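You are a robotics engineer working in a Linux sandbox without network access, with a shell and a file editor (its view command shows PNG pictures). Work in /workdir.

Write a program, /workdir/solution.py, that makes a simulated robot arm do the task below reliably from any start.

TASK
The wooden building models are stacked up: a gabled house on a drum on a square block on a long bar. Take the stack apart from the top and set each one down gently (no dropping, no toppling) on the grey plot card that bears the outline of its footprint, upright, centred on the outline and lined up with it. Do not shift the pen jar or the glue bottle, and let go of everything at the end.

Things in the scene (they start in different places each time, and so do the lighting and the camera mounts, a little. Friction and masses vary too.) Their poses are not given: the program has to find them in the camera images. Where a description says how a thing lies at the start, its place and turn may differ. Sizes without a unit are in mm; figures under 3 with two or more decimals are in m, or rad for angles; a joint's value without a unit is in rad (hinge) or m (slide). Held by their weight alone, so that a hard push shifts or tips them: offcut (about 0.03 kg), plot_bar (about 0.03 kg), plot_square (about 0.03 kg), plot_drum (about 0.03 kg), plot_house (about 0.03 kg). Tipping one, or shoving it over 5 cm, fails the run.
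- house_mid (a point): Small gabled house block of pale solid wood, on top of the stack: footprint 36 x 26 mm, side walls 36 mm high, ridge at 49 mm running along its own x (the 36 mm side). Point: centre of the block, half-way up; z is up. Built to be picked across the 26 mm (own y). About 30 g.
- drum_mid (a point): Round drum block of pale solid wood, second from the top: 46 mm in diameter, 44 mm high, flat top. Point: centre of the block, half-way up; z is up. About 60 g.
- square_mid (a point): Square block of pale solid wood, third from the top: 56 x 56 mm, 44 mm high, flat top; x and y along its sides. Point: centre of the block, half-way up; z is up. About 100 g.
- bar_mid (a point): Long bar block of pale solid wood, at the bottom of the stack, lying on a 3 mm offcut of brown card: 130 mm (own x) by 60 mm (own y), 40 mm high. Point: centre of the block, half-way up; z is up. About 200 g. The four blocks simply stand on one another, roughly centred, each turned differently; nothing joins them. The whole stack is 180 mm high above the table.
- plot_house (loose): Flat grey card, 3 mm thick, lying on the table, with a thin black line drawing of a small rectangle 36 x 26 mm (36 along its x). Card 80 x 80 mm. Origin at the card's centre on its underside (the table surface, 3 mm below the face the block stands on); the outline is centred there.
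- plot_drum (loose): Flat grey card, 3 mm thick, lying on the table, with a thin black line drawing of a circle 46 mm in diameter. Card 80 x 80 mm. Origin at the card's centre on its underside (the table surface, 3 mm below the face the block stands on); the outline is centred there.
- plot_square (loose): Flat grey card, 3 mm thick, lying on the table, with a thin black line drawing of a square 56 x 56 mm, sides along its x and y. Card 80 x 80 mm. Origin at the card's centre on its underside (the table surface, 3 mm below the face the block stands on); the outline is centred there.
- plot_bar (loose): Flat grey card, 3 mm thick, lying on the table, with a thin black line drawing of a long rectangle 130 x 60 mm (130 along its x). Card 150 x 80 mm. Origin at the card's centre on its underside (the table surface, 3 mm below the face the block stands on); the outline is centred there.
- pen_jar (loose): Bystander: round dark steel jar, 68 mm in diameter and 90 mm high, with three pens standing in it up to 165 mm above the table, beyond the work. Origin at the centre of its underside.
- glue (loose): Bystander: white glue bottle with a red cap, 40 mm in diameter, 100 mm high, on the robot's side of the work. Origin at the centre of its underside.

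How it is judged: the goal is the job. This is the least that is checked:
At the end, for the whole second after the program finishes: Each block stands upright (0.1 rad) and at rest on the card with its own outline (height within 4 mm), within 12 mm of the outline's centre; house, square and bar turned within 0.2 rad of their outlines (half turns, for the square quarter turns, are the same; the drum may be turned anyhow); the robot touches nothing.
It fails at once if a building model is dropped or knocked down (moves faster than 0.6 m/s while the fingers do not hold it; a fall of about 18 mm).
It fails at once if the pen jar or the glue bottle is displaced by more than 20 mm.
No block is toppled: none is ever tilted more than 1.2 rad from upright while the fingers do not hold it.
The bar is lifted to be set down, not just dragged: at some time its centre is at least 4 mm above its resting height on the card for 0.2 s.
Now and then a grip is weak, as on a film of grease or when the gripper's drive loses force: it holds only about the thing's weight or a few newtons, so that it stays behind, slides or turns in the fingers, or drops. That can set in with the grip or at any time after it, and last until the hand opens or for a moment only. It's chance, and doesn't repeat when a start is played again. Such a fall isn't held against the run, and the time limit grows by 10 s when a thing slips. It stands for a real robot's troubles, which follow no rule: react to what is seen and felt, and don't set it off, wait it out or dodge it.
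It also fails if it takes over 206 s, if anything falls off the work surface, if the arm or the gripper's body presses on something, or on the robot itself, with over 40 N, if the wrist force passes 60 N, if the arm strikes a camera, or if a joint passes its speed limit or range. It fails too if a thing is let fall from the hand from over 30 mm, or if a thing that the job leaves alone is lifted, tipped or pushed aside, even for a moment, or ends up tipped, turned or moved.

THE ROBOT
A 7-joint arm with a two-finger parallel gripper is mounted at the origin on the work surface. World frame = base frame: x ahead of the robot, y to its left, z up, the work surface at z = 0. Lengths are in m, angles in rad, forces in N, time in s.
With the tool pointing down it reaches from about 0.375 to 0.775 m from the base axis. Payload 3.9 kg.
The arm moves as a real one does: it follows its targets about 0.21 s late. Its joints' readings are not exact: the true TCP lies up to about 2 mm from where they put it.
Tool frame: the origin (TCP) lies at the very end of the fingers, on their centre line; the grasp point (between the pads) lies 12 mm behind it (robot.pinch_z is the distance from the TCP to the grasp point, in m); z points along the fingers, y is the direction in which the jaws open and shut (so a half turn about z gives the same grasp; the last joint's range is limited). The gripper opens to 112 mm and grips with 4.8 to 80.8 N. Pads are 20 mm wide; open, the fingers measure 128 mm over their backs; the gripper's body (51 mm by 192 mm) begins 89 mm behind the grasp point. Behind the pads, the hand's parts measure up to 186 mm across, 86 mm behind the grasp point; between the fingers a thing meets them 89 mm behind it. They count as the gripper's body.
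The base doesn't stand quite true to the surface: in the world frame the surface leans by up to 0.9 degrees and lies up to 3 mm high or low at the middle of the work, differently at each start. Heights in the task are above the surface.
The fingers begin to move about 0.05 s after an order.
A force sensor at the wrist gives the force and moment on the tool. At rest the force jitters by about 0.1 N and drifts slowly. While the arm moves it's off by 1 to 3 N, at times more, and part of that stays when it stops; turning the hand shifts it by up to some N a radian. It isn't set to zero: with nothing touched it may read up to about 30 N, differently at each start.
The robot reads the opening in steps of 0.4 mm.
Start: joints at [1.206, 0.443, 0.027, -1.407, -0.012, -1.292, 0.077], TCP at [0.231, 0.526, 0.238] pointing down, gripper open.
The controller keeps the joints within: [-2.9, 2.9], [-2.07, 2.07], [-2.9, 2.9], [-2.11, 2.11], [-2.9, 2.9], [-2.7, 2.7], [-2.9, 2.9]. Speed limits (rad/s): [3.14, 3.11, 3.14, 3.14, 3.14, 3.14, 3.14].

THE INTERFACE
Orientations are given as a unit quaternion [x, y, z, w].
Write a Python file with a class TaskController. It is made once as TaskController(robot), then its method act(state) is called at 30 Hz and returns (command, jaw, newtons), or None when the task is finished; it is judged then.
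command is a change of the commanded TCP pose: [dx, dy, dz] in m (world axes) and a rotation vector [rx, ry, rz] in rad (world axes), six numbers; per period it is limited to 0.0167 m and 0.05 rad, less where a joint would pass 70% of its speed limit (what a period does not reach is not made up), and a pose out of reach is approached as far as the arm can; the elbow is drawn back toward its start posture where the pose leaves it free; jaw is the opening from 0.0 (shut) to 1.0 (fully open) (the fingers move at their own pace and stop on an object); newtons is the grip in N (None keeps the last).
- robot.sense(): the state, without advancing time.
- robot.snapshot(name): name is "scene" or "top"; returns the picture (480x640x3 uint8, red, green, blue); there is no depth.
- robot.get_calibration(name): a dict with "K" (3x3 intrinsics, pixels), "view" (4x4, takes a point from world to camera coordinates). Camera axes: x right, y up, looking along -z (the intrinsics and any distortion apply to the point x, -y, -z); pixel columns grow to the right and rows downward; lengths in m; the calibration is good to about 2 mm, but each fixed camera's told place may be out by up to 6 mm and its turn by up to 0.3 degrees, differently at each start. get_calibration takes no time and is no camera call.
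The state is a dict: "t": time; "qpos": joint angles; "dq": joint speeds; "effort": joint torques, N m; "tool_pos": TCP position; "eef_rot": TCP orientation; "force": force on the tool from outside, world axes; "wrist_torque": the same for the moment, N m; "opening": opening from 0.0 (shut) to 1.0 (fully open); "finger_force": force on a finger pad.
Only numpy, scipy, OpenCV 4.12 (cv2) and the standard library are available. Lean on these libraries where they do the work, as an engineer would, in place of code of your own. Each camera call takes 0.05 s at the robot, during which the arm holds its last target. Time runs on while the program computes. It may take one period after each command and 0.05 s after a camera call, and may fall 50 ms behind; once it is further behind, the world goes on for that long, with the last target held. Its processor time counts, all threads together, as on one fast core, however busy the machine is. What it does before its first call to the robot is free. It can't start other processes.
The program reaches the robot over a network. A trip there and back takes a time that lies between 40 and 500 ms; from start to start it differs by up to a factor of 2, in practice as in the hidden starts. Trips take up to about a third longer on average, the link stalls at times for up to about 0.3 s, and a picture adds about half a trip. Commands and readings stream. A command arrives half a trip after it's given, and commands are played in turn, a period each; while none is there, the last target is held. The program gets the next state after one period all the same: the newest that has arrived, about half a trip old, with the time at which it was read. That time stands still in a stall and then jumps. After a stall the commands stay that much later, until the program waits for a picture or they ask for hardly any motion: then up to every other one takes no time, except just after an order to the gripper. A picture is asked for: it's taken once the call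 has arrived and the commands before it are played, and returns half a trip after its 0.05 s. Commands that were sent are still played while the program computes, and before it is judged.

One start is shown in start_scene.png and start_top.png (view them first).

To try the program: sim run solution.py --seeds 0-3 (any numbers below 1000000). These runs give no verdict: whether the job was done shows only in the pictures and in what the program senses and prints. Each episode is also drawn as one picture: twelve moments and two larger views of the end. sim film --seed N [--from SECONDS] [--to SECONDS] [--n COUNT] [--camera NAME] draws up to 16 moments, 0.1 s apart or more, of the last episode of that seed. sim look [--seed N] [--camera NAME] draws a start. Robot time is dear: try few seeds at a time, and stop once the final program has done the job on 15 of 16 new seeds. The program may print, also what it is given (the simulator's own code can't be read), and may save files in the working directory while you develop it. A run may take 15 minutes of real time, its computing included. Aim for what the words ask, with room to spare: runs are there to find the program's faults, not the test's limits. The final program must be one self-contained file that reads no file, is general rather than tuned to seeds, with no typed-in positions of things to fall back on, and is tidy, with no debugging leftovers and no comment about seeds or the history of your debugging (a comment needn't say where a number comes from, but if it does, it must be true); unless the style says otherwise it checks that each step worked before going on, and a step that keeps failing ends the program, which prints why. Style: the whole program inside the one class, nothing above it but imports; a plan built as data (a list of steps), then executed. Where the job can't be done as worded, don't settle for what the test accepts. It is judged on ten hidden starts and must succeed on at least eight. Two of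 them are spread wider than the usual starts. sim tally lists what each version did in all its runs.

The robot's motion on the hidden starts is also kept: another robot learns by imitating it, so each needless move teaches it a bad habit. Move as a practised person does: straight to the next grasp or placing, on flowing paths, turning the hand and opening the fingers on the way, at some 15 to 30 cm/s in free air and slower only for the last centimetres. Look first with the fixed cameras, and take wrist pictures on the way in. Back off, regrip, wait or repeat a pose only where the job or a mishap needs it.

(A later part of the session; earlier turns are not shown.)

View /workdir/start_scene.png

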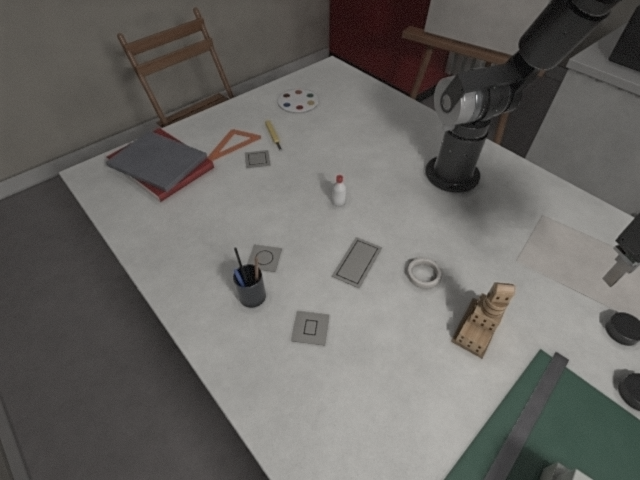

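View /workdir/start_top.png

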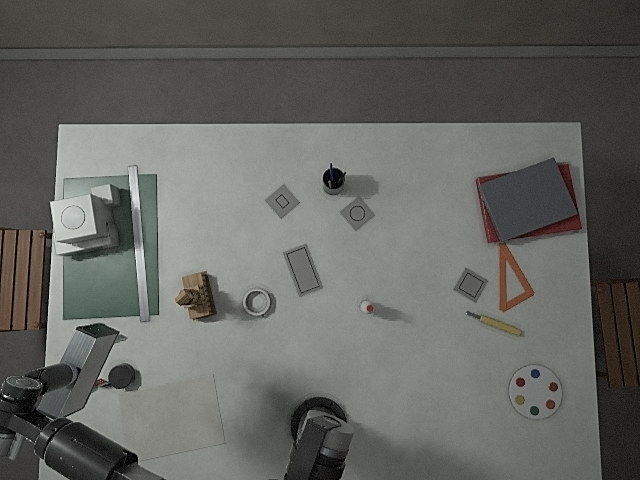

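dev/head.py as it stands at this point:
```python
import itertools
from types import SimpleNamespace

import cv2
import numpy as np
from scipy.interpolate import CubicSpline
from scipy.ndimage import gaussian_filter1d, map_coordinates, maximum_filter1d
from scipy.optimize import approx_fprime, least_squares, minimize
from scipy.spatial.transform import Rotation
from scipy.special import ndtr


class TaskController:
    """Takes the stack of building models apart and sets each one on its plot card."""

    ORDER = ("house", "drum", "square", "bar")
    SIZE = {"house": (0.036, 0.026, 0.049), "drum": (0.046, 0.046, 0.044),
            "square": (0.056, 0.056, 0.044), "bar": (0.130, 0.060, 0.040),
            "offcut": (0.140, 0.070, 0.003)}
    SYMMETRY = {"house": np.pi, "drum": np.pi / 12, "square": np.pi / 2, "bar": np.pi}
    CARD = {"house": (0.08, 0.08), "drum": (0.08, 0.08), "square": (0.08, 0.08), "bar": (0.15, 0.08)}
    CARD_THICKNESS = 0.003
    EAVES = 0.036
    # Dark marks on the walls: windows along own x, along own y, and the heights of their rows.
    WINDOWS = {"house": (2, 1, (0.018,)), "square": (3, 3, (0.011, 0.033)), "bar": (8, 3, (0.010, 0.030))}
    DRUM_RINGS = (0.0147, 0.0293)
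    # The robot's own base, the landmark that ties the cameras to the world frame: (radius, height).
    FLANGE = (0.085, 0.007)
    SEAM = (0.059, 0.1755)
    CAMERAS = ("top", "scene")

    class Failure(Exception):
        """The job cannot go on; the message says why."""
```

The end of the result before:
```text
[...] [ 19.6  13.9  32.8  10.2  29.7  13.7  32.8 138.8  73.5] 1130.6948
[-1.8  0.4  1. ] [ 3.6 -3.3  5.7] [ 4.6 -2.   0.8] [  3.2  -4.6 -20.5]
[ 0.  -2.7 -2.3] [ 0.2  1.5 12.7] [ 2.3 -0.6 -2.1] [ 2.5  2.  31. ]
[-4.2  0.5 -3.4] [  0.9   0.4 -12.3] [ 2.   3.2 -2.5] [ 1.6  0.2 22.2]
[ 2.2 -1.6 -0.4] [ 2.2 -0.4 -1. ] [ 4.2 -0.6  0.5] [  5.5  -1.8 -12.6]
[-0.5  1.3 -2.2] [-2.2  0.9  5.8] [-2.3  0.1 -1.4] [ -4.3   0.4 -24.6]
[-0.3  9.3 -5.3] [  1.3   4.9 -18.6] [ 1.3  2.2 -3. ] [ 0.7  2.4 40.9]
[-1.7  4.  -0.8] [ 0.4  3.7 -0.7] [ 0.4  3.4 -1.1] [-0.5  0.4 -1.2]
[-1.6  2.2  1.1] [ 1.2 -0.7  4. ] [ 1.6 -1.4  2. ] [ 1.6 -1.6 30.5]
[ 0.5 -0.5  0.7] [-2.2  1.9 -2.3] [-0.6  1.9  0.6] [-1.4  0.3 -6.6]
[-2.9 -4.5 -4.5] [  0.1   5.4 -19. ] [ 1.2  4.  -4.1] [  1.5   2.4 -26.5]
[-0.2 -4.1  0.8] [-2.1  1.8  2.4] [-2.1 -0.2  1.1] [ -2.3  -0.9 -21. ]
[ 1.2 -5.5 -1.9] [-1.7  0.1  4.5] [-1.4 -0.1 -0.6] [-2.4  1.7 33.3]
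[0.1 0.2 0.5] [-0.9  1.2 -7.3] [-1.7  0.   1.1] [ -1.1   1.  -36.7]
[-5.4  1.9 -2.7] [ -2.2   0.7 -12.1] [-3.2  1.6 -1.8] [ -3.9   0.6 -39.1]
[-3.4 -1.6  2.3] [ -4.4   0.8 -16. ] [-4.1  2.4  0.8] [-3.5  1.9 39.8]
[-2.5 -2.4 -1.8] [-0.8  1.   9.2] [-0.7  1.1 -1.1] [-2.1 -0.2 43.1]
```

```bash
cd /workdir/dev; python3 - <<'E'
t=open('head.py').read()
t=t.replace("(0.140, 0.070, 0.003)","(0.139, 0.073, 0.003)").replace("(0.018,)","(0.0195,)").replace("(0.011, 0.033)","(0.0138, 0.0328)").replace("(0.0147, 0.0293)","(0.0138, 0.0328)")
t=t.replace('''    CAMERAS = ("top", "scene")
''','''    CAMERAS = ("top", "scene")
    GRID_STEP = 0.003

    PERIOD = 1 / 30
    SPEED, TURN_RATE, ACCELERATION = 0.28, 1.2, 0.6
    TOUCH_SPEED = 0.012
    JAW_SPAN = 0.112
    JAW_SLACK = 0.028
    GRIP = 18.0
    GRASP_HEIGHT = 0.026
    ATTEMPTS = 4
''')
t+='''    class Mishap(Exception):
        """A step went wrong in a way that another try can mend."""

'''
open('head.py','w').write(t)
E
cat > init.py <<'E'
    def __init__(self, robot):
        cv2.setNumThreads(1)
        self.robot = robot
        x, y = np.mgrid[0.1:0.96:self.GRID_STEP, -0.69:0.69:self.GRID_STEP]
        self.grid = np.dstack([x, y, np.zeros_like(x)])
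        self.work_area = (np.hypot(x, y) > 0.28) & (np.hypot(x, y) < 0.82)
        self.shapes = {name: self.build_shape(name) for name in self.SIZE}
        self.templates = {name: self.outline_templates(name) for name in self.ORDER}
        self.told = {camera: self.camera(robot.get_calibration(camera)) for camera in self.CAMERAS}
        self.cams = self.told
        self.jaw, self.newtons, self.held = 1.0, self.GRIP, None
        self.plan = [("survey", None)]
        self.plan += [(action, name) for name in self.ORDER for action in ("pick", "place")]
        self.plan += [("withdraw", None)]
        self.commands = self.execute()

    def act(self, state):
        self.state = state
        return next(self.commands, None)

    def execute(self):
        self.adopt_measured_pose()
        try:
            while self.plan:
                action, name = self.plan.pop(0)
                self.step_name = (action, name)
                yield from getattr(self, action)(name)
        except (self.Failure, self.Mishap) as failure:
            print(f"Stopped: {failure}.")

    def survey(self, _):
        self.look()
        self.find_cards()
        self.find_bystanders()
        self.find_stack()
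        yield self.command(self.pose)

    def pick(self, name):
        self.grasp = grasp = self.choose_grasp(name)
        opening = grasp.width + self.JAW_SLACK
        yield from self.follow(self.route(grasp.pick, opening), opening=opening)
        yield from self.settle()
        self.jaw = 0.0
        for _ in range(60):
            yield self.command(self.pose)
            if self.state["finger_force"] > 0.6 * self.GRIP:
                break
        if abs(self.state["opening"] * self.JAW_SPAN - grasp.width) > 0.004:
            raise self.Mishap("missed")
        self.held = name

    def place(self, name):
        grasp = self.grasp
        yield from self.follow(self.route(grasp.place + (0, 0, 0.006, 0, 0), grasp.width), end_speed=self.TOUCH_SPEED)
        free = self.state["force"][2]
        while self.pose[2] > grasp.place[2] - 0.008 and self.state["force"][2] - free < 5:
            yield self.command(self.pose - (0, 0, self.TOUCH_SPEED * self.PERIOD, 0, 0))
        print(name, "contact", (self.state["tool_pos"] - grasp.place[:3]) * 1000, (self.pose[2] - grasp.place[2]) * 1000)
        for _ in range(15):
            yield self.command(self.pose)
        self.jaw = (grasp.width + self.JAW_SLACK) / self.JAW_SPAN
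        for _ in range(15):
            yield self.command(self.pose)
        self.held, self.blocks[name] = None, grasp.result

    def withdraw(self, _):
        yield from self.follow(self.pose + np.outer(np.linspace(0, 0.1, 50), (0, 0, 1, 0, 0)))
        yield from self.settle()

E
cat > motion.py <<'E'
    # ------------------------------------------------------------------ grasps and routes
    # A hand pose is (x, y, z, yaw, tilt): the jaws stay level, and the hand may lean about their axis.

    def hand_rotation(self, pose):
        c, s = np.cos(pose[4]), np.sin(pose[4])
        return self.turn(pose[3]) @ np.array([[c, 0, s], [0, -1, 0], [s, 0, -c]])

    def hand_pose(self, tcp, rot):
        yaw = np.arctan2(rot[0, 1], -rot[1, 1])
        azimuth = np.arctan2(tcp[1], tcp[0])
        return np.r_[tcp, azimuth + self.wrap(yaw - azimuth, 2 * np.pi), np.arctan2(rot[2, 0], -rot[2, 2])]

    @staticmethod
    def wrap(angle, period):
        return (angle + period / 2) % period - period / 2

    def hand_points(self, opening):
        """Points over the fingers, the body and the wrist, in the tool frame."""
        fingers = itertools.product((-0.01, 0.01), np.outer((-1, 1), (opening / 2, opening / 2 + 0.008)).flat, (0, -0.04))
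        body = itertools.product((-0.026, 0, 0.026), np.linspace(-0.096, 0.096, 9), (-0.097, -0.14))
        wrist = itertools.product((-0.05, 0.05), (-0.03, 0.03), (-0.18, -0.23))
        return np.array([*fingers, *body, *wrist])

    def obstacles(self, without=None):
        """Upright rounded boxes: (centre, yaw, half sides, rounding, top)."""
        boxes = [(self.jar, 0.0, (0, 0), 0.045, self.table_z(self.jar) + 0.165),
                 (self.glue, 0.0, (0, 0), 0.022, self.table_z(self.glue) + 0.100)]
        for name, block in self.blocks.items():
            if name != without:
                flat = block.rot[:, np.argmin(np.abs(block.rot[2]))]
                yaw = np.arctan2(flat[1], flat[0])
                half = np.abs(self.shapes[name].corners @ block.rot.T @ self.turn(yaw)).max(axis=0)
                boxes.append((block.pos[:2], yaw, half[:2], 0.0, block.pos[2] + half[2]))
        return boxes

    def gaps(self, points, box):
        """Sideways and upward gaps from an obstacle to points."""
        centre, yaw, half, rounding, top = box
        local = np.abs((points[..., :2] - centre) @ self.turn(yaw)[:2, :2]) - half
        return np.linalg.norm(np.maximum(local, 0), axis=-1) - rounding, points[..., 2] - top

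    def awkwardness(self, pose, opening, boxes):
        """Cost of standing at a pose: for lean, a wrist wound far, poor reach, and things near the hand."""
        rot = self.hand_rotation(pose)
        points = self.hand_points(opening) @ rot.T + pose[:3]
        clearance = min(np.maximum(*self.gaps(points, box)).min() for box in boxes)
        wound = abs(pose[3] - np.arctan2(pose[1], pose[0]))
        return (1.5 * abs(pose[4]) + 0.15 * wound + 30 * max(wound - 2.3, 0)
                + 200 * max(0.012 - clearance, 0) + 30 * max(0.025 - clearance, 0))

    def choose_grasp(self, name):
        """The grasp, and the way round to set the block down, that are easiest at both ends."""
        block, card, size = self.blocks[name], self.cards[name], self.SIZE[name]
        boxes = self.obstacles(without=name)
        rest = card.pos + (0, 0, size[2] / 2)
        turns = np.arange(0, 2 * np.pi - 1e-6, self.SYMMETRY[name])
        pinch = np.array([0, 0, self.GRASP_HEIGHT - size[2] / 2])
        width, options = size[1], []
        for tilt in np.radians((0, 12, -12, 24, -24, 36, -36)):
            ends = []
            for centre, rot in ((block.pos, block.rot), (rest, self.turn(card.yaw))):
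                hands = [rot @ self.hand_rotation((0, 0, 0, turn, tilt)) for turn in turns]
                poses = [self.hand_pose(centre + pinch + self.robot.pinch_z * hand[:, 2], hand) for hand in hands]
                ends.append([(self.awkwardness(pose, width + self.JAW_SLACK, boxes), pose) for pose in poses])
            for (pick_cost, pick), (place_cost, place) in itertools.product(*ends):
                cost = pick_cost + place_cost + 0.4 * (abs(pick[3] - self.pose[3]) + abs(place[3] - pick[3]))
                options.append((cost, pick, place))
        cost, pick, place = min(options, key=lambda option: option[0])
        print(name, "grasp", round(cost, 2), pick.round(3), place.round(3))
        carried = self.hand_rotation(place) @ self.hand_rotation(pick).T
        return SimpleNamespace(pick=pick, place=place, width=width, result=SimpleNamespace(pos=rest, rot=carried @ block.rot),
                               load=(self.shapes[name].corners @ block.rot.T + block.pos - pick[:3]) @ self.hand_rotation(pick))

    def route(self, goal, opening):
        """A rounded path of poses: straight up, over or round whatever is in the way, and straight down."""
        start, boxes, points = self.pose, self.obstacles(without=self.held), self.hand_points(opening)
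        if self.held:
            load = self.grasp.load
            points = np.vstack([points, load, (load[:, None] + load[::max(len(load) // 8, 1)]).reshape(-1, 3) / 2])
        s = np.linspace(0, 1, 41)
        line = start + np.outer(s, goal - start)
        eased = np.clip((s - 0.03) / 0.87, 0, 1)
        line[:, 3:] = start[3:] + np.outer(eased, goal[3:] - start[3:])
        offsets = np.array([points @ self.hand_rotation(pose).T for pose in line])
        chord = goal[:2] - start[:2]
        routes = []
        for bulge in (0, 0.08, -0.08, 0.16, -0.16, 0.25, -0.25):
            poses = line.copy()
            poses[:, :2] += np.outer(4 * s * (1 - s) * bulge, (-chord[1], chord[0]))
            poses[:, 2] = 0
            cloud = offsets + poses[:, None, :3]
            height = self.table_z(poses.T) + 0.045 - offsets[..., 2].min(axis=1)
            for box in boxes:
                side, up = self.gaps(cloud, box)
                height = np.maximum(height, np.where(side < 0.025, 0.035 - up, 0).max(axis=1))
            height[[0, -1]] = np.maximum(height[[0, -1]], (start[2] + 0.045 * (start[2] < 0.2), goal[2] + 0.045))
            poses[:, 2] = self.arch(maximum_filter1d(height, 3))
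            radius = np.hypot(*poses[:, :2].T)
            stray = max(min(0.40, radius[0], radius[-1]) - radius.min(), radius.max() - max(0.72, radius[0], radius[-1]), 0)
            path = np.vstack([start, poses, goal])
            routes.append((np.linalg.norm(np.diff(path[:, :3], axis=0), axis=1).sum() + 20 * stray, path))
        return self.rounded(min(routes, key=lambda route: route[0])[1])

    @staticmethod
    def arch(height):
        """The lowest profile without dips that stays above the given heights."""
        index = np.arange(len(height))
        corners = np.vstack([np.c_[index, height], (0, -1), (index[-1], -1)]).astype(np.float32)
        hull = np.sort(cv2.convexHull(corners, returnPoints=False).ravel())[:-2]
        return np.interp(index, hull, height[hull])

    def travel(self, path):
        """Length of each segment, with turning counted as the distance covered in the same time."""
        steps = np.diff(path, axis=0)
        return np.maximum(np.linalg.norm(steps[:, :3], axis=1), np.hypot(*steps[:, 3:].T) * self.SPEED / self.TURN_RATE) + 1e-9

    def rounded(self, path):
        along = np.r_[0, np.cumsum(self.travel(path))]
        even = make_interp_spline(along, path, k=1)(np.linspace(0, along[-1], int(along[-1] / 0.002) + 2))
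        padded = np.pad(even, ((40, 40), (0, 0)), mode="reflect", reflect_type="odd")
        return gaussian_filter1d(padded, 7, axis=0)[40:-40]

    # ------------------------------------------------------------------ motion

    def adopt_measured_pose(self):
        self.rot = Rotation.from_quat(self.state["eef_rot"]).as_matrix()
        self.pose = self.hand_pose(self.state["tool_pos"], self.rot)

    def command(self, pose):
        """The order that takes the commanded pose on to this one."""
        rot = self.hand_rotation(pose)
        change = np.r_[pose[:3] - self.pose[:3], Rotation.from_matrix(rot @ self.rot.T).as_rotvec()]
        self.pose, self.rot = np.array(pose), rot
        return change, self.jaw, self.newtons

    def follow(self, path, end_speed=0.0, opening=None):
        """Run along a path at speed, easing off in bends and toward the ends."""
        steps = self.travel(path)
        along = np.r_[0, np.cumsum(steps)]
        bend = np.linalg.norm(np.gradient(np.gradient(path[:, :3], along, axis=0), along, axis=0), axis=1)
        limit = np.minimum(self.SPEED, np.sqrt(0.9 / (bend + 1e-6)))
        limit = np.minimum(limit, max(end_speed, 0.02) + 4.0 * (along[-1] - along))
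        limit[0] = 0.02
        speed = np.sqrt(np.min(limit ** 2 + 2 * self.ACCELERATION * np.abs(along[:, None] - along), axis=1))
        times = np.r_[0, np.cumsum(2 * steps / (speed[1:] + speed[:-1]))]
        ticks = np.linspace(0, times[-1], int(times[-1] / self.PERIOD) + 2)[1:]
        for tick, pose in zip(ticks, make_interp_spline(times, path, k=1)(ticks)):
            if opening is not None and tick > 0.3 * times[-1]:
                self.jaw = opening / self.JAW_SPAN
            yield self.command(pose)

    def settle(self):
        for _ in range(45):
            if np.linalg.norm(self.state["tool_pos"] - self.pose[:3]) < 0.002:
                return
            yield self.command(self.pose)
E
sed -i 's/import CubicSpline/import make_interp_spline/' head.py
cat > log.py <<'E'


import pickle, os, time
_Base = TaskController
class TaskController(_Base):
    def __init__(self, robot):
        self.L=[];self.pics=[];self.tag='%d_%d'%(time.time()%1e6,os.getpid())
        super().__init__(robot)
    def look(self):
        r=self.robot;me=self
        class R:
            pinch_z=r.pinch_z
            def snapshot(s,n):
                im=r.snapshot(n);me.pics.append((me.state['t'],n,im));return im
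        self.robot=R();super().look();self.robot=r
    def act(self, st):
        out=super().act(st)
        self.L.append((dict(st),self.pose.copy(),self.jaw,self.newtons,getattr(self,'step_name',None)))
        if out is None:
            keep={k:getattr(self,k,None) for k in ('cams','plane','cards','blocks','jar','glue','wood')}
            if not self.pics or self.pics[-1][0]<st['t']-3: self.look()
            pickle.dump(dict(L=self.L,pics=self.pics,keep=keep,cal={n:self.robot.get_calibration(n) for n in self.CAMERAS}),open('/workdir/logs/%s.pkl'%self.tag,'wb'))
            print('log',self.tag)
        return out
E
mkdir -p ../logs; cat > mk.sh <<'E'
cd /workdir/dev; cat head.py init.py vision.py motion.py > ../solution.py; cat ../solution.py log.py > logged.py
E
sh mk.sh; cd ..; sim run dev/logged.py --seeds 0-0
```

```text
seed 0: ran (38.39 s, 0.78 s of it while the program computed)
  peaks (forces smoothed over 0.04 s; joint_speed as a share of its limit): {'wrist_N': 38.25, 'joint_speed': 0.34}
  printed:
    house grasp 1.01 [0.621 0.098 0.146 0.021 0.   ] [ 0.478  0.313  0.021 -0.226  0.   ]
    house contact [ 0.10538504  0.44273285 -2.2600299 ] -8.000000000000025
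    drum grasp 0.47 [ 0.621  0.1    0.102 -0.155  0.   ] [ 0.437 -0.313  0.013 -0.211  0.   ]
    drum contact [0.60806136 0.83393466 2.49073209] -3.9999999999999947
    square grasp 0.85 [0.62  0.101 0.058 0.393 0.   ] [0.435 0.093 0.018 0.818 0.   ]
    square contact [-0.29177034  0.1527242   0.08167606] -8.000000000000018
    bar grasp 1.74 [0.617 0.102 0.018 1.918 0.   ] [ 0.527 -0.15   0.015  0.362  0.   ]
    bar contact [0.34720286 0.33217608 1.79304794] -6.8000000000000025
    log 216082_4426
seed 0 drawn, picture: /workdir/pics/film_17_0.png
1 run
```

View /workdir/pics/film_17_0.png

```bash
cd /workdir/dev; cat > dump.py <<'E'
import pickle,sys,numpy as np,glob
np.set_printoptions(suppress=True,precision=1,linewidth=200,floatmode='fixed')
f=glob.glob('/workdir/logs/*%s*'%sys.argv[1])[0];D=pickle.load(open(f,'rb'))
a,b,n=float(sys.argv[2]),float(sys.argv[3]),int(sys.argv[4]) if len(sys.argv)>4 else 1
for i,(st,p,j,N,nm) in enumerate(D['L']):
    if a<=st['t']<=b and i%n==0: print('%.2f'%st['t'],nm and nm[0][:3],'cmd',p[:3]*1000,'err',(st['tool_pos']-p[:3])*1000,'F',st['force'],'jaw %.0f %.1f ff %.1f'%(j*112,st['opening']*112,st['finger_force']))
E
python3 dump.py 4426 0 14 2
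```

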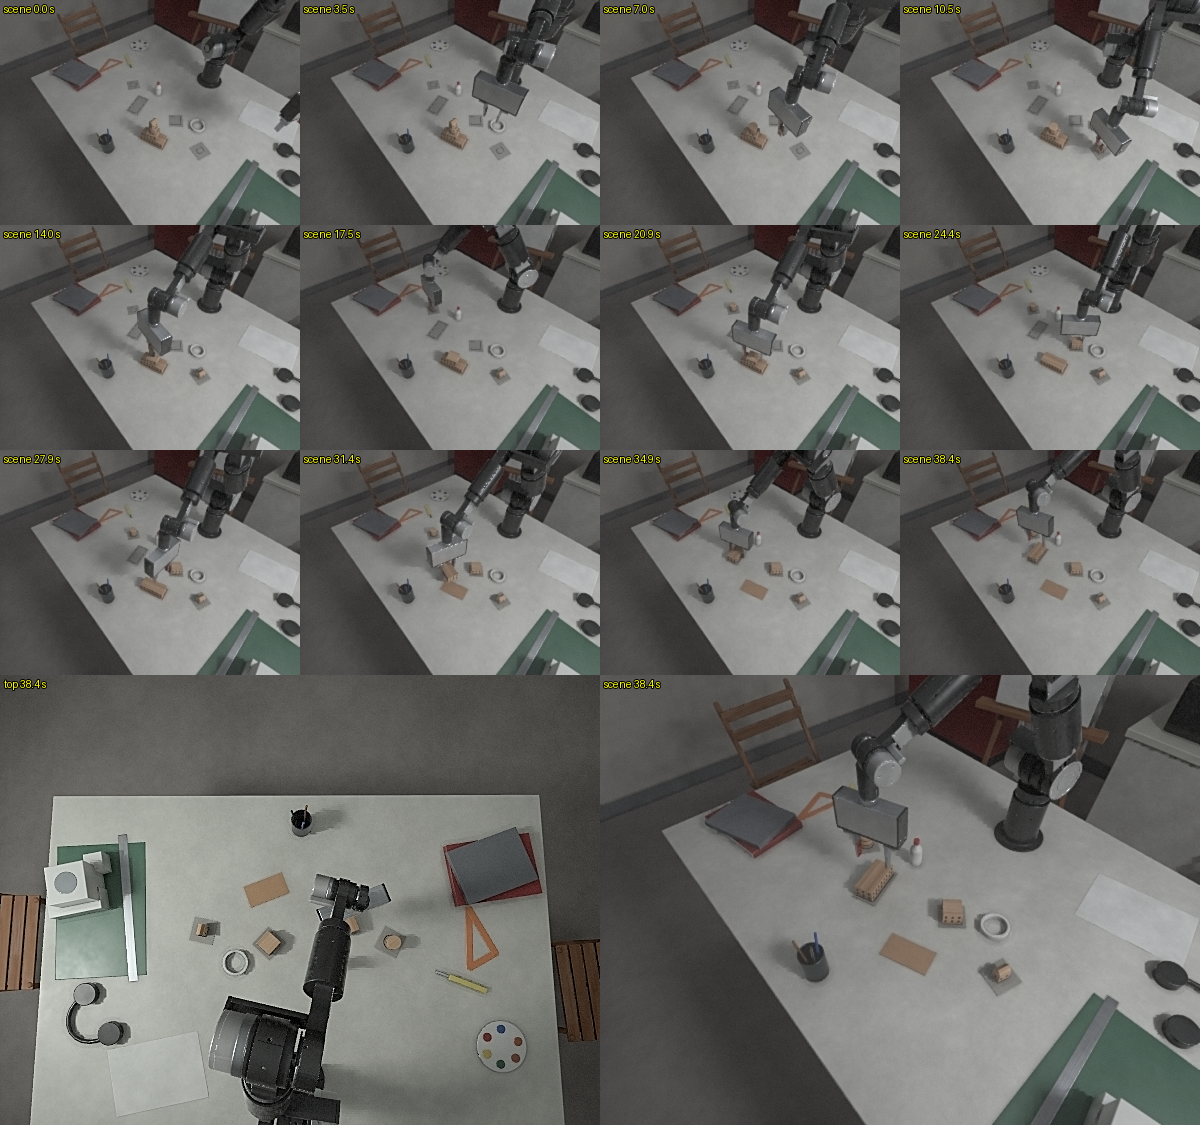

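```text
0.00 sur cmd [231.0 526.2 237.8] err [0.0 0.0 0.0] F [  4.5   8.6 -14.4] jaw 112 112.1 ff 0.0
1.43 pic cmd [232.8 524.2 237.8] err [-1.8  2.0  0.0] F [  4.5   8.5 -14.4] jaw 112 112.1 ff 0.0
1.50 pic cmd [236.3 520.3 237.7] err [-5.3  5.8  0.1] F [  4.4   8.6 -14.5] jaw 112 112.1 ff 0.0
1.56 pic cmd [241.6 514.5 237.6] err [-10.6  11.6   0.2] F [  4.5   8.6 -14.5] jaw 112 112.1 ff 0.0
1.64 pic cmd [248.6 506.8 237.3] err [-17.6  19.4   0.5] F [  4.6   8.5 -14.4] jaw 112 112.1 ff 0.0
1.70 pic cmd [257.4 497.1 236.9] err [-26.4  29.0   1.0] F [  4.6   8.6 -14.5] jaw 112 112.1 ff 0.0
1.77 pic cmd [268.0 485.5 236.3] err [-37.0  40.6   1.6] F [  4.5   8.9 -14.4] jaw 112 112.1 ff 0.0
1.83 pic cmd [280.1 472.2 235.6] err [-48.8  53.4   1.9] F [  4.4   9.3 -14.1] jaw 112 112.1 ff 0.0
1.90 pic cmd [292.5 458.5 234.8] err [-59.3  64.3   1.8] F [  4.0   9.2 -14.8] jaw 112 112.1 ff 0.0
1.96 pic cmd [304.9 444.8 234.1] err [-68.0  74.0   2.2] F [  4.6   8.7 -14.8] jaw 112 112.1 ff 0.0
2.04 pic cmd [317.4 431.2 233.4] err [-72.5  79.6   3.1] F [  5.0   9.5 -14.8] jaw 112 112.1 ff 0.0
2.11 pic cmd [329.8 417.5 232.7] err [-76.7  84.7   4.0] F [  4.2   9.5 -14.3] jaw 112 112.1 ff 0.0
2.17 pic cmd [342.2 403.9 232.0] err [-80.6  89.4   4.7] F [  3.7   9.1 -15.0] jaw 112 112.1 ff 0.0
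2.24 pic cmd [354.6 390.2 231.3] err [-80.6  90.0   5.2] F [  5.1   8.1 -14.2] jaw 112 112.1 ff 0.0
2.29 pic cmd [367.1 376.5 230.5] err [-84.3  94.3   5.6] F [  5.8   9.4 -13.9] jaw 54 112.1 ff 0.0
2.37 pic cmd [379.5 362.9 229.8] err [-83.1  93.3   5.7] F [  4.4   8.7 -15.0] jaw 54 112.1 ff 0.0
2.44 pic cmd [391.9 349.2 229.1] err [-81.8  92.0   5.7] F [  5.4   9.7 -15.8] jaw 54 112.1 ff 0.0
2.51 pic cmd [404.3 335.5 228.4] err [-82.0  92.2   5.8] F [  4.4   7.4 -15.6] jaw 54 112.1 ff 0.0
2.57 pic cmd [416.8 321.9 227.7] err [-83.7  94.0   5.9] F [  5.7   8.0 -13.9] jaw 54 112.1 ff 0.0
2.64 pic cmd [429.2 308.2 227.0] err [-82.2  92.3   5.8] F [  5.9   8.1 -14.8] jaw 54 107.7 ff 0.0
2.70 pic cmd [441.6 294.6 226.2] err [-83.9  94.1   5.9] F [  5.8   9.1 -15.6] jaw 54 101.5 ff 0.0
2.76 pic cmd [454.0 280.9 225.5] err [-85.5  95.8   6.2] F [  7.5   9.8 -16.0] jaw 54 94.5 ff 0.0
2.84 pic cmd [466.4 267.2 224.8] err [-82.5  92.5   7.1] F [  6.1   7.6 -14.4] jaw 54 84.2 ff 0.0
2.91 pic cmd [478.9 253.6 224.1] err [-82.8  92.3   8.3] F [  7.3   7.2 -14.8] jaw 54 75.7 ff 0.0
2.98 pic cmd [491.3 239.9 223.4] err [-83.7  91.4   8.9] F [  7.3   7.5 -13.8] jaw 54 67.7 ff 0.0
3.04 pic cmd [503.7 226.2 222.7] err [-84.8  90.6   8.4] F [  6.3   7.2 -13.2] jaw 54 59.2 ff 0.0
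3.11 pic cmd [516.1 212.6 221.9] err [-85.0  90.6   8.4] F [  8.0   8.7 -14.7] jaw 54 55.2 ff 0.0
3.17 pic cmd [528.6 198.9 221.2] err [-86.4  92.6   8.5] F [  6.3   7.1 -15.3] jaw 54 54.4 ff 0.0
3.24 pic cmd [541.0 185.3 220.5] err [-84.5  91.3   8.5] F [  7.8   6.4 -14.0] jaw 54 54.0 ff 0.0
3.29 pic cmd [553.4 171.6 219.8] err [-87.1  95.1   8.7] F [  7.6   6.7 -14.8] jaw 54 54.0 ff 0.0
3.37 pic cmd [565.8 157.9 219.1] err [-85.1  93.7   8.7] F [  7.3   5.6 -14.6] jaw 54 54.0 ff 0.0
3.44 pic cmd [578.3 144.3 218.4] err [-83.7  92.0   8.7] F [  7.2   6.5 -13.3] jaw 54 54.0 ff 0.0
3.51 pic cmd [589.9 131.4 217.7] err [-83.0  91.2   8.7] F [  8.5   7.0 -15.6] jaw 54 54.0 ff 0.0
3.57 pic cmd [599.9 120.5 217.1] err [-82.1  90.2   8.8] F [  7.7   4.6 -14.7] jaw 54 54.0 ff 0.0
3.63 pic cmd [608.0 111.5 216.0] err [-77.9  85.5   9.3] F [  6.6   5.9 -16.4] jaw 54 54.0 ff 0.0
3.71 pic cmd [614.2 104.8 213.4] err [-70.1  76.9  11.2] F [  7.6   4.7 -14.3] jaw 54 54.0 ff 0.0
3.77 pic cmd [617.9 100.7 208.5] err [-61.4  67.2  15.5] F [  8.2   5.2 -13.7] jaw 54 54.0 ff 0.0
3.83 pic cmd [619.8  98.5 200.2] err [-52.5  56.5  23.4] F [  9.1   5.5 -13.9] jaw 54 54.0 ff 0.0
3.91 pic cmd [620.5  97.9 188.8] err [-39.9  40.3  34.4] F [  9.2   4.9 -15.0] jaw 54 54.0 ff 0.0
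3.96 pic cmd [620.5  97.8 177.9] err [-32.1  31.1  44.8] F [  8.0   5.6 -14.7] jaw 54 54.0 ff 0.0
4.02 pic cmd [620.5  97.8 169.4] err [-24.0  22.2  52.1] F [  8.0   6.0 -13.6] jaw 54 54.0 ff 0.0
4.10 pic cmd [620.5  97.8 162.9] err [-14.7  12.5  55.8] F [  9.2   4.5 -14.0] jaw 54 54.0 ff 0.0
4.17 pic cmd [620.5  97.8 157.9] err [-10.1   6.1  56.6] F [  8.7   3.5 -13.6] jaw 54 54.0 ff 0.0
4.24 pic cmd [620.5  97.8 154.1] err [-6.3  2.4 52.8] F [  8.0   4.0 -13.8] jaw 54 54.0 ff 0.0
4.31 pic cmd [620.5  97.8 151.2] err [-1.4  1.9 47.8] F [  9.0   5.4 -14.3] jaw 54 54.0 ff 0.0
4.38 pic cmd [620.5  97.8 148.9] err [ 0.1  1.6 40.2] F [  7.4   6.3 -14.5] jaw 54 54.0 ff 0.0
4.44 pic cmd [620.5  97.8 147.2] err [ 0.1  1.3 32.2] F [  8.1   5.1 -14.9] jaw 54 54.0 ff 0.0
4.51 pic cmd [620.5  97.8 146.4] err [ 0.0  1.1 24.9] F [  8.3   5.3 -15.3] jaw 54 54.0 ff 0.0
4.56 pic cmd [620.5  97.8 146.4] err [ 0.0  1.0 19.9] F [  8.5   6.3 -15.5] jaw 54 54.0 ff 0.0
4.64 pic cmd [620.5  97.8 146.4] err [ 0.1  0.8 13.4] F [  8.5   5.4 -14.9] jaw 54 54.0 ff 0.0
4.69 pic cmd [620.5  97.8 146.4] err [ 0.1  0.7 10.4] F [  7.6   4.8 -14.4] jaw 54 54.0 ff 0.0
4.78 pic cmd [620.5  97.8 146.4] err [0.2 0.6 6.4] F [  7.7   4.9 -14.6] jaw 54 54.0 ff 0.0
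4.84 pic cmd [620.5  97.8 146.4] err [0.2 0.5 4.2] F [  7.9   5.3 -14.7] jaw 54 54.0 ff 0.0
4.91 pic cmd [620.5  97.8 146.4] err [0.2 0.4 2.7] F [  8.2   5.3 -14.6] jaw 54 54.0 ff 0.0
4.97 pic cmd [620.5  97.8 146.4] err [0.2 0.4 1.7] F [  7.9   5.2 -14.8] jaw 0 54.0 ff 0.0
5.04 pic cmd [620.5  97.8 146.4] err [0.1 0.3 0.8] F [  7.8   5.1 -14.6] jaw 0 54.0 ff 0.0
5.11 pic cmd [620.5  97.8 146.4] err [ 0.0  0.3 -0.0] F [  7.6   5.2 -14.7] jaw 0 54.0 ff 0.0
5.17 pic cmd [620.5  97.8 146.4] err [-0.1  0.2 -0.7] F [  7.7   4.8 -14.6] jaw 0 54.0 ff 0.0
5.24 pic cmd [620.5  97.8 146.4] err [-0.2  0.2 -1.4] F [  8.0   5.0 -14.2] jaw 0 54.0 ff 0.0
5.30 pic cmd [620.5  97.8 146.4] err [-0.3  0.1 -1.9] F [  8.2   5.2 -14.6] jaw 0 50.7 ff 0.0
5.36 pic cmd [620.5  97.8 146.4] err [-0.4  0.1 -2.4] F [  7.9   5.5 -14.3] jaw 0 44.5 ff 0.0
5.44 pic cmd [620.5  97.8 146.4] err [-0.5  0.1 -2.7] F [  7.8   5.4 -14.5] jaw 0 34.2 ff 0.0
5.51 pic cmd [620.5  97.8 146.4] err [-0.4  0.2 -2.1] F [  7.8   5.3 -14.5] jaw 0 26.1 ff 0.5
5.55 pla cmd [620.5  97.8 149.1] err [-0.3  0.2 -4.3] F [  8.0   5.4 -14.4] jaw 0 25.7 ff 17.9
5.63 pla cmd [620.5  97.8 154.3] err [-0.1  0.2 -8.5] F [  7.6   5.5 -14.8] jaw 0 25.7 ff 17.9
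5.71 pla cmd [620.5  97.8 162.1] err [  0.1   0.2 -15.8] F [  8.1   5.0 -14.7] jaw 0 25.7 ff 17.9
5.77 pla cmd [620.2  98.3 172.4] err [  0.5  -0.2 -25.8] F [  8.2   5.2 -14.9] jaw 0 25.7 ff 17.9
5.83 pla cmd [619.1 100.0 181.2] err [  1.6  -1.9 -34.4] F [  8.0   5.2 -15.0] jaw 0 25.7 ff 17.9
5.90 pla cmd [616.7 103.6 186.4] err [  4.3  -5.4 -39.0] F [  8.1   4.9 -14.8] jaw 0 25.7 ff 17.9
5.96 pla cmd [612.7 109.6 188.6] err [  8.7 -11.5 -40.1] F [  9.2   5.5 -15.1] jaw 0 25.7 ff 17.9
6.03 pla cmd [607.0 118.2 188.3] err [ 12.4 -20.5 -37.0] F [  7.7   5.3 -15.8] jaw 0 25.7 ff 17.9
6.11 pla cmd [599.9 128.9 186.6] err [ 18.8 -31.1 -28.5] F [  8.0   5.5 -15.4] jaw 0 25.7 ff 17.9
6.17 pla cmd [591.5 141.6 184.0] err [ 27.7 -43.3 -18.7] F [  7.7   4.7 -14.3] jaw 0 25.7 ff 17.9
6.22 pla cmd [581.9 156.1 179.5] err [ 37.3 -56.7  -7.1] F [  7.5   4.4 -14.2] jaw 0 25.7 ff 17.9
6.31 pla cmd [572.6 170.1 171.9] err [ 45.2 -69.5   8.7] F [  7.6   3.9 -14.3] jaw 0 25.7 ff 17.9
6.37 pla cmd [563.8 183.5 162.7] err [ 52.6 -79.8  22.1] F [  7.6   3.6 -14.9] jaw 0 25.7 ff 17.9
6.43 pla cmd [555.0 196.8 153.4] err [ 58.5 -86.0  34.6] F [  8.3   4.5 -14.5] jaw 0 25.7 ff 17.9
6.51 pla cmd [546.2 210.1 144.1] err [ 59.2 -88.7  44.1] F [  6.0   3.8 -14.9] jaw 0 25.7 ff 17.9
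6.57 pla cmd [537.4 223.4 134.8] err [ 61.5 -91.6  52.0] F [  7.0   3.3 -14.7] jaw 0 25.7 ff 17.9
6.63 pla cmd [528.6 236.7 125.5] err [ 62.5 -91.4  58.0] F [  8.0   4.7 -14.4] jaw 0 25.7 ff 17.9
6.71 pla cmd [519.8 249.9 116.1] err [ 61.9 -88.9  61.2] F [  9.7   5.3 -13.1] jaw 0 25.7 ff 17.9
6.77 pla cmd [510.9 263.2 106.8] err [ 63.3 -90.5  64.5] F [  8.1   4.5 -15.1] jaw 0 25.7 ff 17.9
6.84 pla cmd [502.1 276.5  97.5] err [ 62.5 -89.3  64.8] F [  9.1   3.9 -13.7] jaw 0 25.7 ff 17.9
6.91 pla cmd [493.9 288.9  88.8] err [ 62.0 -88.2  65.5] F [  7.1   5.4 -14.0] jaw 0 25.7 ff 17.9
6.97 pla cmd [487.1 299.2  80.9] err [ 60.3 -84.9  65.8] F [  8.3   4.6 -14.2] jaw 0 25.7 ff 17.9
7.04 pla cmd [482.2 306.6  72.9] err [ 56.9 -78.7  66.8] F [  8.1   3.9 -13.7] jaw 0 25.7 ff 17.9
7.11 pla cmd [479.6 310.6  63.6] err [ 51.2 -69.0  68.1] F [  7.9   5.3 -13.6] jaw 0 25.7 ff 17.9
7.17 pla cmd [478.6 312.1  54.2] err [ 44.6 -58.6  69.8] F [  8.4   6.1 -12.5] jaw 0 25.7 ff 17.9
7.22 pla cmd [478.4 312.4  46.8] err [ 37.1 -47.3  69.1] F [  8.3   4.9 -14.9] jaw 0 25.7 ff 17.9
7.31 pla cmd [478.3 312.5  41.1] err [ 26.8 -31.7  63.7] F [  8.1   5.3 -14.7] jaw 0 25.7 ff 17.9
7.38 pla cmd [478.3 312.5  36.7] err [ 19.8 -21.2  59.5] F [  8.3   5.2 -14.8] jaw 0 25.7 ff 17.9
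7.44 pla cmd [478.3 312.5  33.4] err [ 14.4 -13.1  54.5] F [  7.0   6.3 -15.0] jaw 0 25.7 ff 17.9
7.50 pla cmd [478.3 312.5  30.8] err [11.0 -8.1 48.9] F [  7.7   5.4 -14.1] jaw 0 25.7 ff 17.9
7.58 pla cmd [478.3 312.5  28.8] err [ 7.4 -4.6 39.5] F [  8.4   5.2 -16.0] jaw 0 25.7 ff 17.9
7.63 pla cmd [478.3 312.5  27.3] err [ 5.4 -3.6 32.6] F [  7.5   4.6 -15.6] jaw 0 25.7 ff 17.9
7.69 pla cmd [478.3 312.5  26.5] err [ 4.1 -3.3 26.0] F [  7.4   4.5 -14.8] jaw 0 25.7 ff 17.9
7.77 pla cmd [478.3 312.5  25.7] err [ 2.7 -2.4 19.2] F [  7.8   4.7 -15.1] jaw 0 25.7 ff 17.9
7.84 pla cmd [478.3 312.5  24.9] err [ 1.7 -1.4 14.3] F [  8.4   4.4 -14.9] jaw 0 25.7 ff 17.9
7.90 pla cmd [478.3 312.5  24.1] err [ 1.1 -0.8 11.7] F [  8.2   4.9 -14.6] jaw 0 25.7 ff 17.9
7.97 pla cmd [478.3 312.5  23.3] err [0.5 0.0 9.3] F [  7.7   4.1 -15.0] jaw 0 25.7 ff 17.9
8.03 pla cmd [478.3 312.5  22.5] err [0.1 0.5 8.4] F [  8.1   4.3 -15.3] jaw 0 25.7 ff 17.9
8.09 pla cmd [478.3 312.5  21.7] err [-0.3  1.1  7.5] F [  8.1   4.6 -14.6] jaw 0 25.7 ff 17.9
8.18 pla cmd [478.3 312.5  20.9] err [-0.9  1.9  6.7] F [  7.9   4.6 -14.8] jaw 0 25.7 ff 17.9
8.23 pla cmd [478.3 312.5  20.1] err [-1.2  2.4  6.6] F [  8.0   4.4 -14.4] jaw 0 25.7 ff 17.9
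8.30 pla cmd [478.3 312.5  19.3] err [-1.3  2.6  6.4] F [  8.3   4.0 -14.7] jaw 0 25.7 ff 17.9
8.37 pla cmd [478.3 312.5  18.5] err [-1.4  2.8  6.4] F [  7.7   4.1 -14.7] jaw 0 25.7 ff 17.9
8.44 pla cmd [478.3 312.5  17.7] err [-1.2  2.5  6.2] F [  7.7   4.1 -14.6] jaw 0 25.7 ff 17.9
8.51 pla cmd [478.3 312.5  16.9] err [-0.9  2.0  6.1] F [  8.1   4.8 -14.8] jaw 0 25.7 ff 17.9
8.56 pla cmd [478.3 312.5  16.1] err [-0.6  1.6  6.3] F [  8.2   4.2 -14.7] jaw 0 25.7 ff 17.9
8.64 pla cmd [478.3 312.5  15.3] err [-0.3  1.0  6.1] F [  8.0   3.7 -14.9] jaw 0 25.7 ff 17.9
8.69 pla cmd [478.3 312.5  14.5] err [-0.1  0.8  6.3] F [  8.0   4.1 -14.8] jaw 0 25.7 ff 17.9
8.76 pla cmd [478.3 312.5  13.7] err [0.0 0.6 6.2] F [  8.6   4.5 -14.7] jaw 0 25.7 ff 17.9
8.83 pla cmd [478.3 312.5  13.3] err [0.1 0.4 5.7] F [  8.0   4.4 -15.1] jaw 0 25.7 ff 17.9
8.90 pla cmd [478.3 312.5  13.3] err [0.2 0.4 4.9] F [  7.9   3.9 -11.8] jaw 0 25.7 ff 17.9
8.97 pla cmd [478.3 312.5  13.3] err [0.3 0.4 4.8] F [5.1 3.4 0.9] jaw 0 25.7 ff 18.0
9.04 pla cmd [478.3 312.5  13.3] err [0.3 0.4 4.8] F [3.2 2.8 4.9] jaw 0 25.7 ff 18.0
9.10 pla cmd [478.3 312.5  13.3] err [0.7 0.5 4.8] F [4.2 2.8 4.8] jaw 0 25.7 ff 18.0
9.18 pla cmd [478.3 312.5  13.3] err [1.3 0.7 4.7] F [ 2.5  3.0 13.6] jaw 0 25.7 ff 18.0
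9.24 pla cmd [478.3 312.5  13.3] err [1.3 0.7 4.6] F [ 1.8  2.5 15.6] jaw 0 25.7 ff 18.0
9.29 pla cmd [478.3 312.5  13.3] err [1.3 0.8 4.6] F [ 1.6  2.2 17.0] jaw 0 25.7 ff 18.0
9.35 pla cmd [478.3 312.5  13.3] err [1.4 0.8 4.5] F [ 1.5  2.4 18.3] jaw 54 25.7 ff 18.0
9.43 pla cmd [478.3 312.5  13.3] err [1.4 0.8 4.5] F [ 1.1  2.1 20.3] jaw 54 25.7 ff 18.0
9.45 pla cmd [478.3 312.5  13.3] err [1.5 0.8 4.5] F [ 0.4  2.2 21.9] jaw 54 25.7 ff 18.0
9.57 pla cmd [478.3 312.5  13.3] err [1.5 0.8 4.4] F [ 1.2  2.5 22.6] jaw 54 25.7 ff 18.0
9.64 pla cmd [478.3 312.5  13.3] err [1.7 1.0 3.4] F [  7.9   3.1 -15.0] jaw 54 27.2 ff 0.0
9.70 pla cmd [478.3 312.5  13.3] err [0.9 0.8 1.8] F [  8.4   4.2 -14.3] jaw 54 32.7 ff 0.0
9.77 pla cmd [478.3 312.5  13.3] err [0.0 0.5 0.7] F [  7.8   4.2 -14.7] jaw 54 40.4 ff 0.0
9.83 pic cmd [478.3 312.5  14.5] err [ 0.1  0.2 -0.8] F [  8.2   4.1 -14.3] jaw 54 48.5 ff 0.0
9.91 pic cmd [478.3 312.5  18.3] err [ 0.1  0.2 -4.7] F [  8.1   4.1 -14.4] jaw 54 52.9 ff 0.0
9.97 pic cmd [478.3 312.5  24.8] err [  0.1   0.1 -11.3] F [  8.0   4.1 -14.3] jaw 54 53.7 ff 0.0
10.04 pic cmd [478.3 312.5  34.1] err [  0.1   0.1 -20.6] F [  8.1   4.2 -14.3] jaw 54 54.0 ff 0.0
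10.09 pic cmd [478.3 312.5  45.9] err [  0.0   0.1 -32.5] F [  8.2   4.1 -14.2] jaw 54 54.0 ff 0.0
10.16 pic cmd [478.3 312.5  60.4] err [ -0.1   0.2 -47.0] F [  8.2   4.3 -14.3] jaw 54 54.0 ff 0.0
10.24 pic cmd [478.7 311.9  74.2] err [ -0.4   0.8 -60.9] F [  8.1   4.2 -14.1] jaw 54 54.0 ff 0.0
10.31 pic cmd [480.3 309.5  85.0] err [ -2.2   3.0 -71.6] F [  8.6   4.1 -15.1] jaw 54 54.0 ff 0.0
10.37 pic cmd [483.7 304.5  93.0] err [ -7.1   6.8 -77.7] F [  8.3   3.6 -15.8] jaw 54 54.0 ff 0.0
10.43 pic cmd [489.3 296.1  99.8] err [-14.3  14.1 -80.0] F [  7.9   4.1 -15.6] jaw 54 54.0 ff 0.0
10.49 pic cmd [496.7 285.0 106.5] err [-21.5  25.3 -77.6] F [  8.4   3.3 -15.4] jaw 54 54.0 ff 0.0
10.57 pic cmd [505.6 271.9 114.0] err [-28.8  39.4 -70.1] F [  8.2   3.9 -13.9] jaw 74 54.0 ff 0.0
10.63 pic cmd [514.9 258.0 122.0] err [-37.4  53.5 -67.1] F [  9.2   2.9 -14.3] jaw 74 54.0 ff 0.0
10.70 pic cmd [524.2 244.0 130.0] err [-45.7  66.6 -63.2] F [  9.0   4.0 -12.8] jaw 74 54.0 ff 0.0
10.76 pic cmd [533.6 230.1 138.0] err [-53.4  78.6 -61.9] F [  6.9   4.0 -13.0] jaw 74 54.0 ff 0.0
10.84 pic cmd [542.9 216.2 145.9] err [-58.6  86.6 -58.4] F [  7.2   4.2 -15.4] jaw 74 54.0 ff 0.0
10.91 pic cmd [552.3 202.2 153.9] err [-62.4  92.8 -58.0] F [  8.8   4.1 -14.6] jaw 74 58.1 ff 0.0
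10.97 pic cmd [561.8 188.1 161.2] err [-64.8  96.9 -57.4] F [  8.0   4.2 -14.3] jaw 74 65.4 ff 0.0
11.04 pic cmd [571.4 173.7 165.7] err [-66.5  99.5 -54.1] F [  8.7   3.8 -14.0] jaw 74 71.7 ff 0.0
11.08 pic cmd [581.7 158.4 166.8] err [-71.5 107.0 -50.3] F [  8.0   3.7 -15.7] jaw 74 73.2 ff 0.0
11.17 pic cmd [591.8 143.3 166.9] err [-70.5 105.8 -40.6] F [  6.4   5.3 -15.1] jaw 74 73.9 ff 0.0
11.23 pic cmd [600.6 130.2 166.9] err [-70.2 105.4 -32.6] F [  7.4   5.7 -14.2] jaw 74 73.9 ff 0.0
11.28 pic cmd [608.0 119.2 166.6] err [-70.6 106.1 -26.4] F [  7.2   4.5 -14.1] jaw 74 73.9 ff 0.0
11.38 pic cmd [613.8 110.5 165.3] err [-63.5  95.8 -14.6] F [  8.1   3.6 -14.1] jaw 74 73.9 ff 0.0
11.43 pic cmd [617.7 104.7 161.7] err [-58.9  89.4  -4.9] F [  8.3   3.5 -16.4] jaw 74 73.9 ff 0.0
11.50 pic cmd [619.9 101.4 155.2] err [-50.9  78.4   8.6] F [  8.1   4.1 -16.3] jaw 74 73.9 ff 0.0
11.57 pic cmd [620.8 100.0 145.2] err [-40.3  63.4  23.9] F [  8.4   4.4 -13.5] jaw 74 73.9 ff 0.0
11.63 pic cmd [621.0  99.7 134.2] err [-32.3  51.2  36.7] F [  8.2   3.4 -12.4] jaw 74 73.9 ff 0.0
11.71 pic cmd [621.1  99.7 125.7] err [-22.9  36.6  46.0] F [  8.1   3.5 -13.7] jaw 74 73.9 ff 0.0
11.78 pic cmd [621.1  99.7 119.1] err [-15.8  25.4  52.1] F [  8.3   3.2 -13.5] jaw 74 73.9 ff 0.0
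11.83 pic cmd [621.1  99.7 114.0] err [-10.6  17.4  55.4] F [  8.1   3.3 -13.9] jaw 74 73.9 ff 0.0
11.91 pic cmd [621.1  99.7 110.2] err [-7.2  9.6 53.9] F [  8.9   3.7 -13.0] jaw 74 73.9 ff 0.0
11.97 pic cmd [621.1  99.7 107.2] err [-4.2  5.7 49.7] F [  8.2   3.3 -14.6] jaw 74 73.9 ff 0.0
12.04 pic cmd [621.1  99.7 104.9] err [-0.1  4.0 44.1] F [  8.7   4.2 -14.5] jaw 74 73.9 ff 0.0
12.11 pic cmd [621.1  99.7 103.2] err [ 0.8  2.8 36.7] F [  8.6   4.2 -14.5] jaw 74 73.9 ff 0.0
12.18 pic cmd [621.1  99.7 102.4] err [ 0.5  2.1 28.7] F [  8.4   4.4 -15.5] jaw 74 73.9 ff 0.0
12.24 pic cmd [621.1  99.7 102.4] err [ 0.2  1.6 21.4] F [  8.2   5.1 -15.0] jaw 74 73.9 ff 0.0
12.30 pic cmd [621.1  99.7 102.4] err [ 0.2  1.3 16.3] F [  7.8   4.9 -15.0] jaw 74 73.9 ff 0.0
12.38 pic cmd [621.1  99.7 102.4] err [ 0.2  1.1 11.3] F [  7.9   4.8 -15.0] jaw 74 73.9 ff 0.0
12.43 pic cmd [621.1  99.7 102.4] err [0.2 0.9 8.6] F [  7.7   5.0 -14.8] jaw 74 73.9 ff 0.0
12.50 pic cmd [621.1  99.7 102.4] err [0.2 0.7 5.5] F [  8.3   5.1 -14.7] jaw 74 73.9 ff 0.0
12.57 pic cmd [621.1  99.7 102.4] err [0.2 0.6 3.3] F [  8.3   5.1 -14.6] jaw 74 73.9 ff 0.0
12.64 pic cmd [621.1  99.7 102.4] err [0.2 0.5 2.2] F [  8.0   4.8 -14.4] jaw 74 73.9 ff 0.0
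12.70 pic cmd [621.1  99.7 102.4] err [0.3 0.4 1.7] F [  8.2   4.5 -14.5] jaw 0 73.9 ff 0.0
12.78 pic cmd [621.1  99.7 102.4] err [0.3 0.4 1.3] F [  8.2   4.8 -14.6] jaw 0 73.9 ff 0.0
12.84 pic cmd [621.1  99.7 102.4] err [0.3 0.4 1.1] F [  8.2   4.8 -14.3] jaw 0 73.9 ff 0.0
12.90 pic cmd [621.1  99.7 102.4] err [0.3 0.3 1.0] F [  8.3   4.8 -14.3] jaw 0 73.9 ff 0.0
12.97 pic cmd [621.1  99.7 102.4] err [0.3 0.3 0.9] F [  8.4   4.6 -14.3] jaw 0 73.9 ff 0.0
13.03 pic cmd [621.1  99.7 102.4] err [0.2 0.3 0.8] F [  8.4   4.4 -14.4] jaw 0 73.5 ff 0.0
13.09 pic cmd [621.1  99.7 102.4] err [0.2 0.3 0.7] F [  8.4   4.7 -14.3] jaw 0 68.0 ff 0.0
13.18 pic cmd [621.1  99.7 102.4] err [0.2 0.3 0.5] F [  8.3   4.7 -14.3] jaw 0 58.5 ff 0.0
13.23 pic cmd [621.1  99.7 102.4] err [0.2 0.3 0.5] F [  8.3   4.7 -14.4] jaw 0 51.1 ff 0.0
13.31 pla cmd [621.1  99.7 103.6] err [ 0.2  0.3 -0.8] F [  7.9   4.5 -12.5] jaw 0 45.6 ff 18.0
13.35 pla cmd [621.1  99.7 107.4] err [ 0.2  0.3 -4.6] F [  7.6   4.5 -11.9] jaw 0 45.6 ff 18.0
13.42 pla cmd [621.0  99.6 114.0] err [  0.3   0.3 -11.2] F [  7.4   4.6 -11.0] jaw 0 45.6 ff 18.0
13.51 pla cmd [621.0  99.5 123.2] err [  0.4   0.5 -20.4] F [ 7.0  4.7 -9.5] jaw 0 45.6 ff 18.0
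13.57 pla cmd [620.5  98.4 133.5] err [  1.0   1.6 -30.7] F [ 6.6  4.7 -8.6] jaw 0 45.6 ff 18.0
13.64 pla cmd [619.2  95.4 140.7] err [  2.4   4.6 -37.9] F [ 6.5  4.5 -7.4] jaw 0 45.6 ff 18.0
13.70 pla cmd [616.7  90.0 144.5] err [  4.8  10.0 -41.7] F [ 6.3  4.6 -6.3] jaw 0 45.6 ff 18.0
13.78 pla cmd [613.0  81.5 145.6] err [  8.5  18.4 -42.8] F [10.1  5.1 -7.4] jaw 0 45.6 ff 18.0
13.84 pla cmd [608.1  70.6 144.7] err [ 11.0  28.9 -41.2] F [  7.1   4.1 -16.1] jaw 0 45.6 ff 18.0
13.91 pla cmd [602.2  57.3 143.0] err [ 15.2  41.9 -34.4] F [  7.2   4.0 -16.2] jaw 0 45.6 ff 18.0
13.95 pla cmd [595.2  41.7 140.8] err [ 22.6  57.5 -26.9] F [  6.7   4.6 -15.1] jaw 0 45.6 ff 18.0
```

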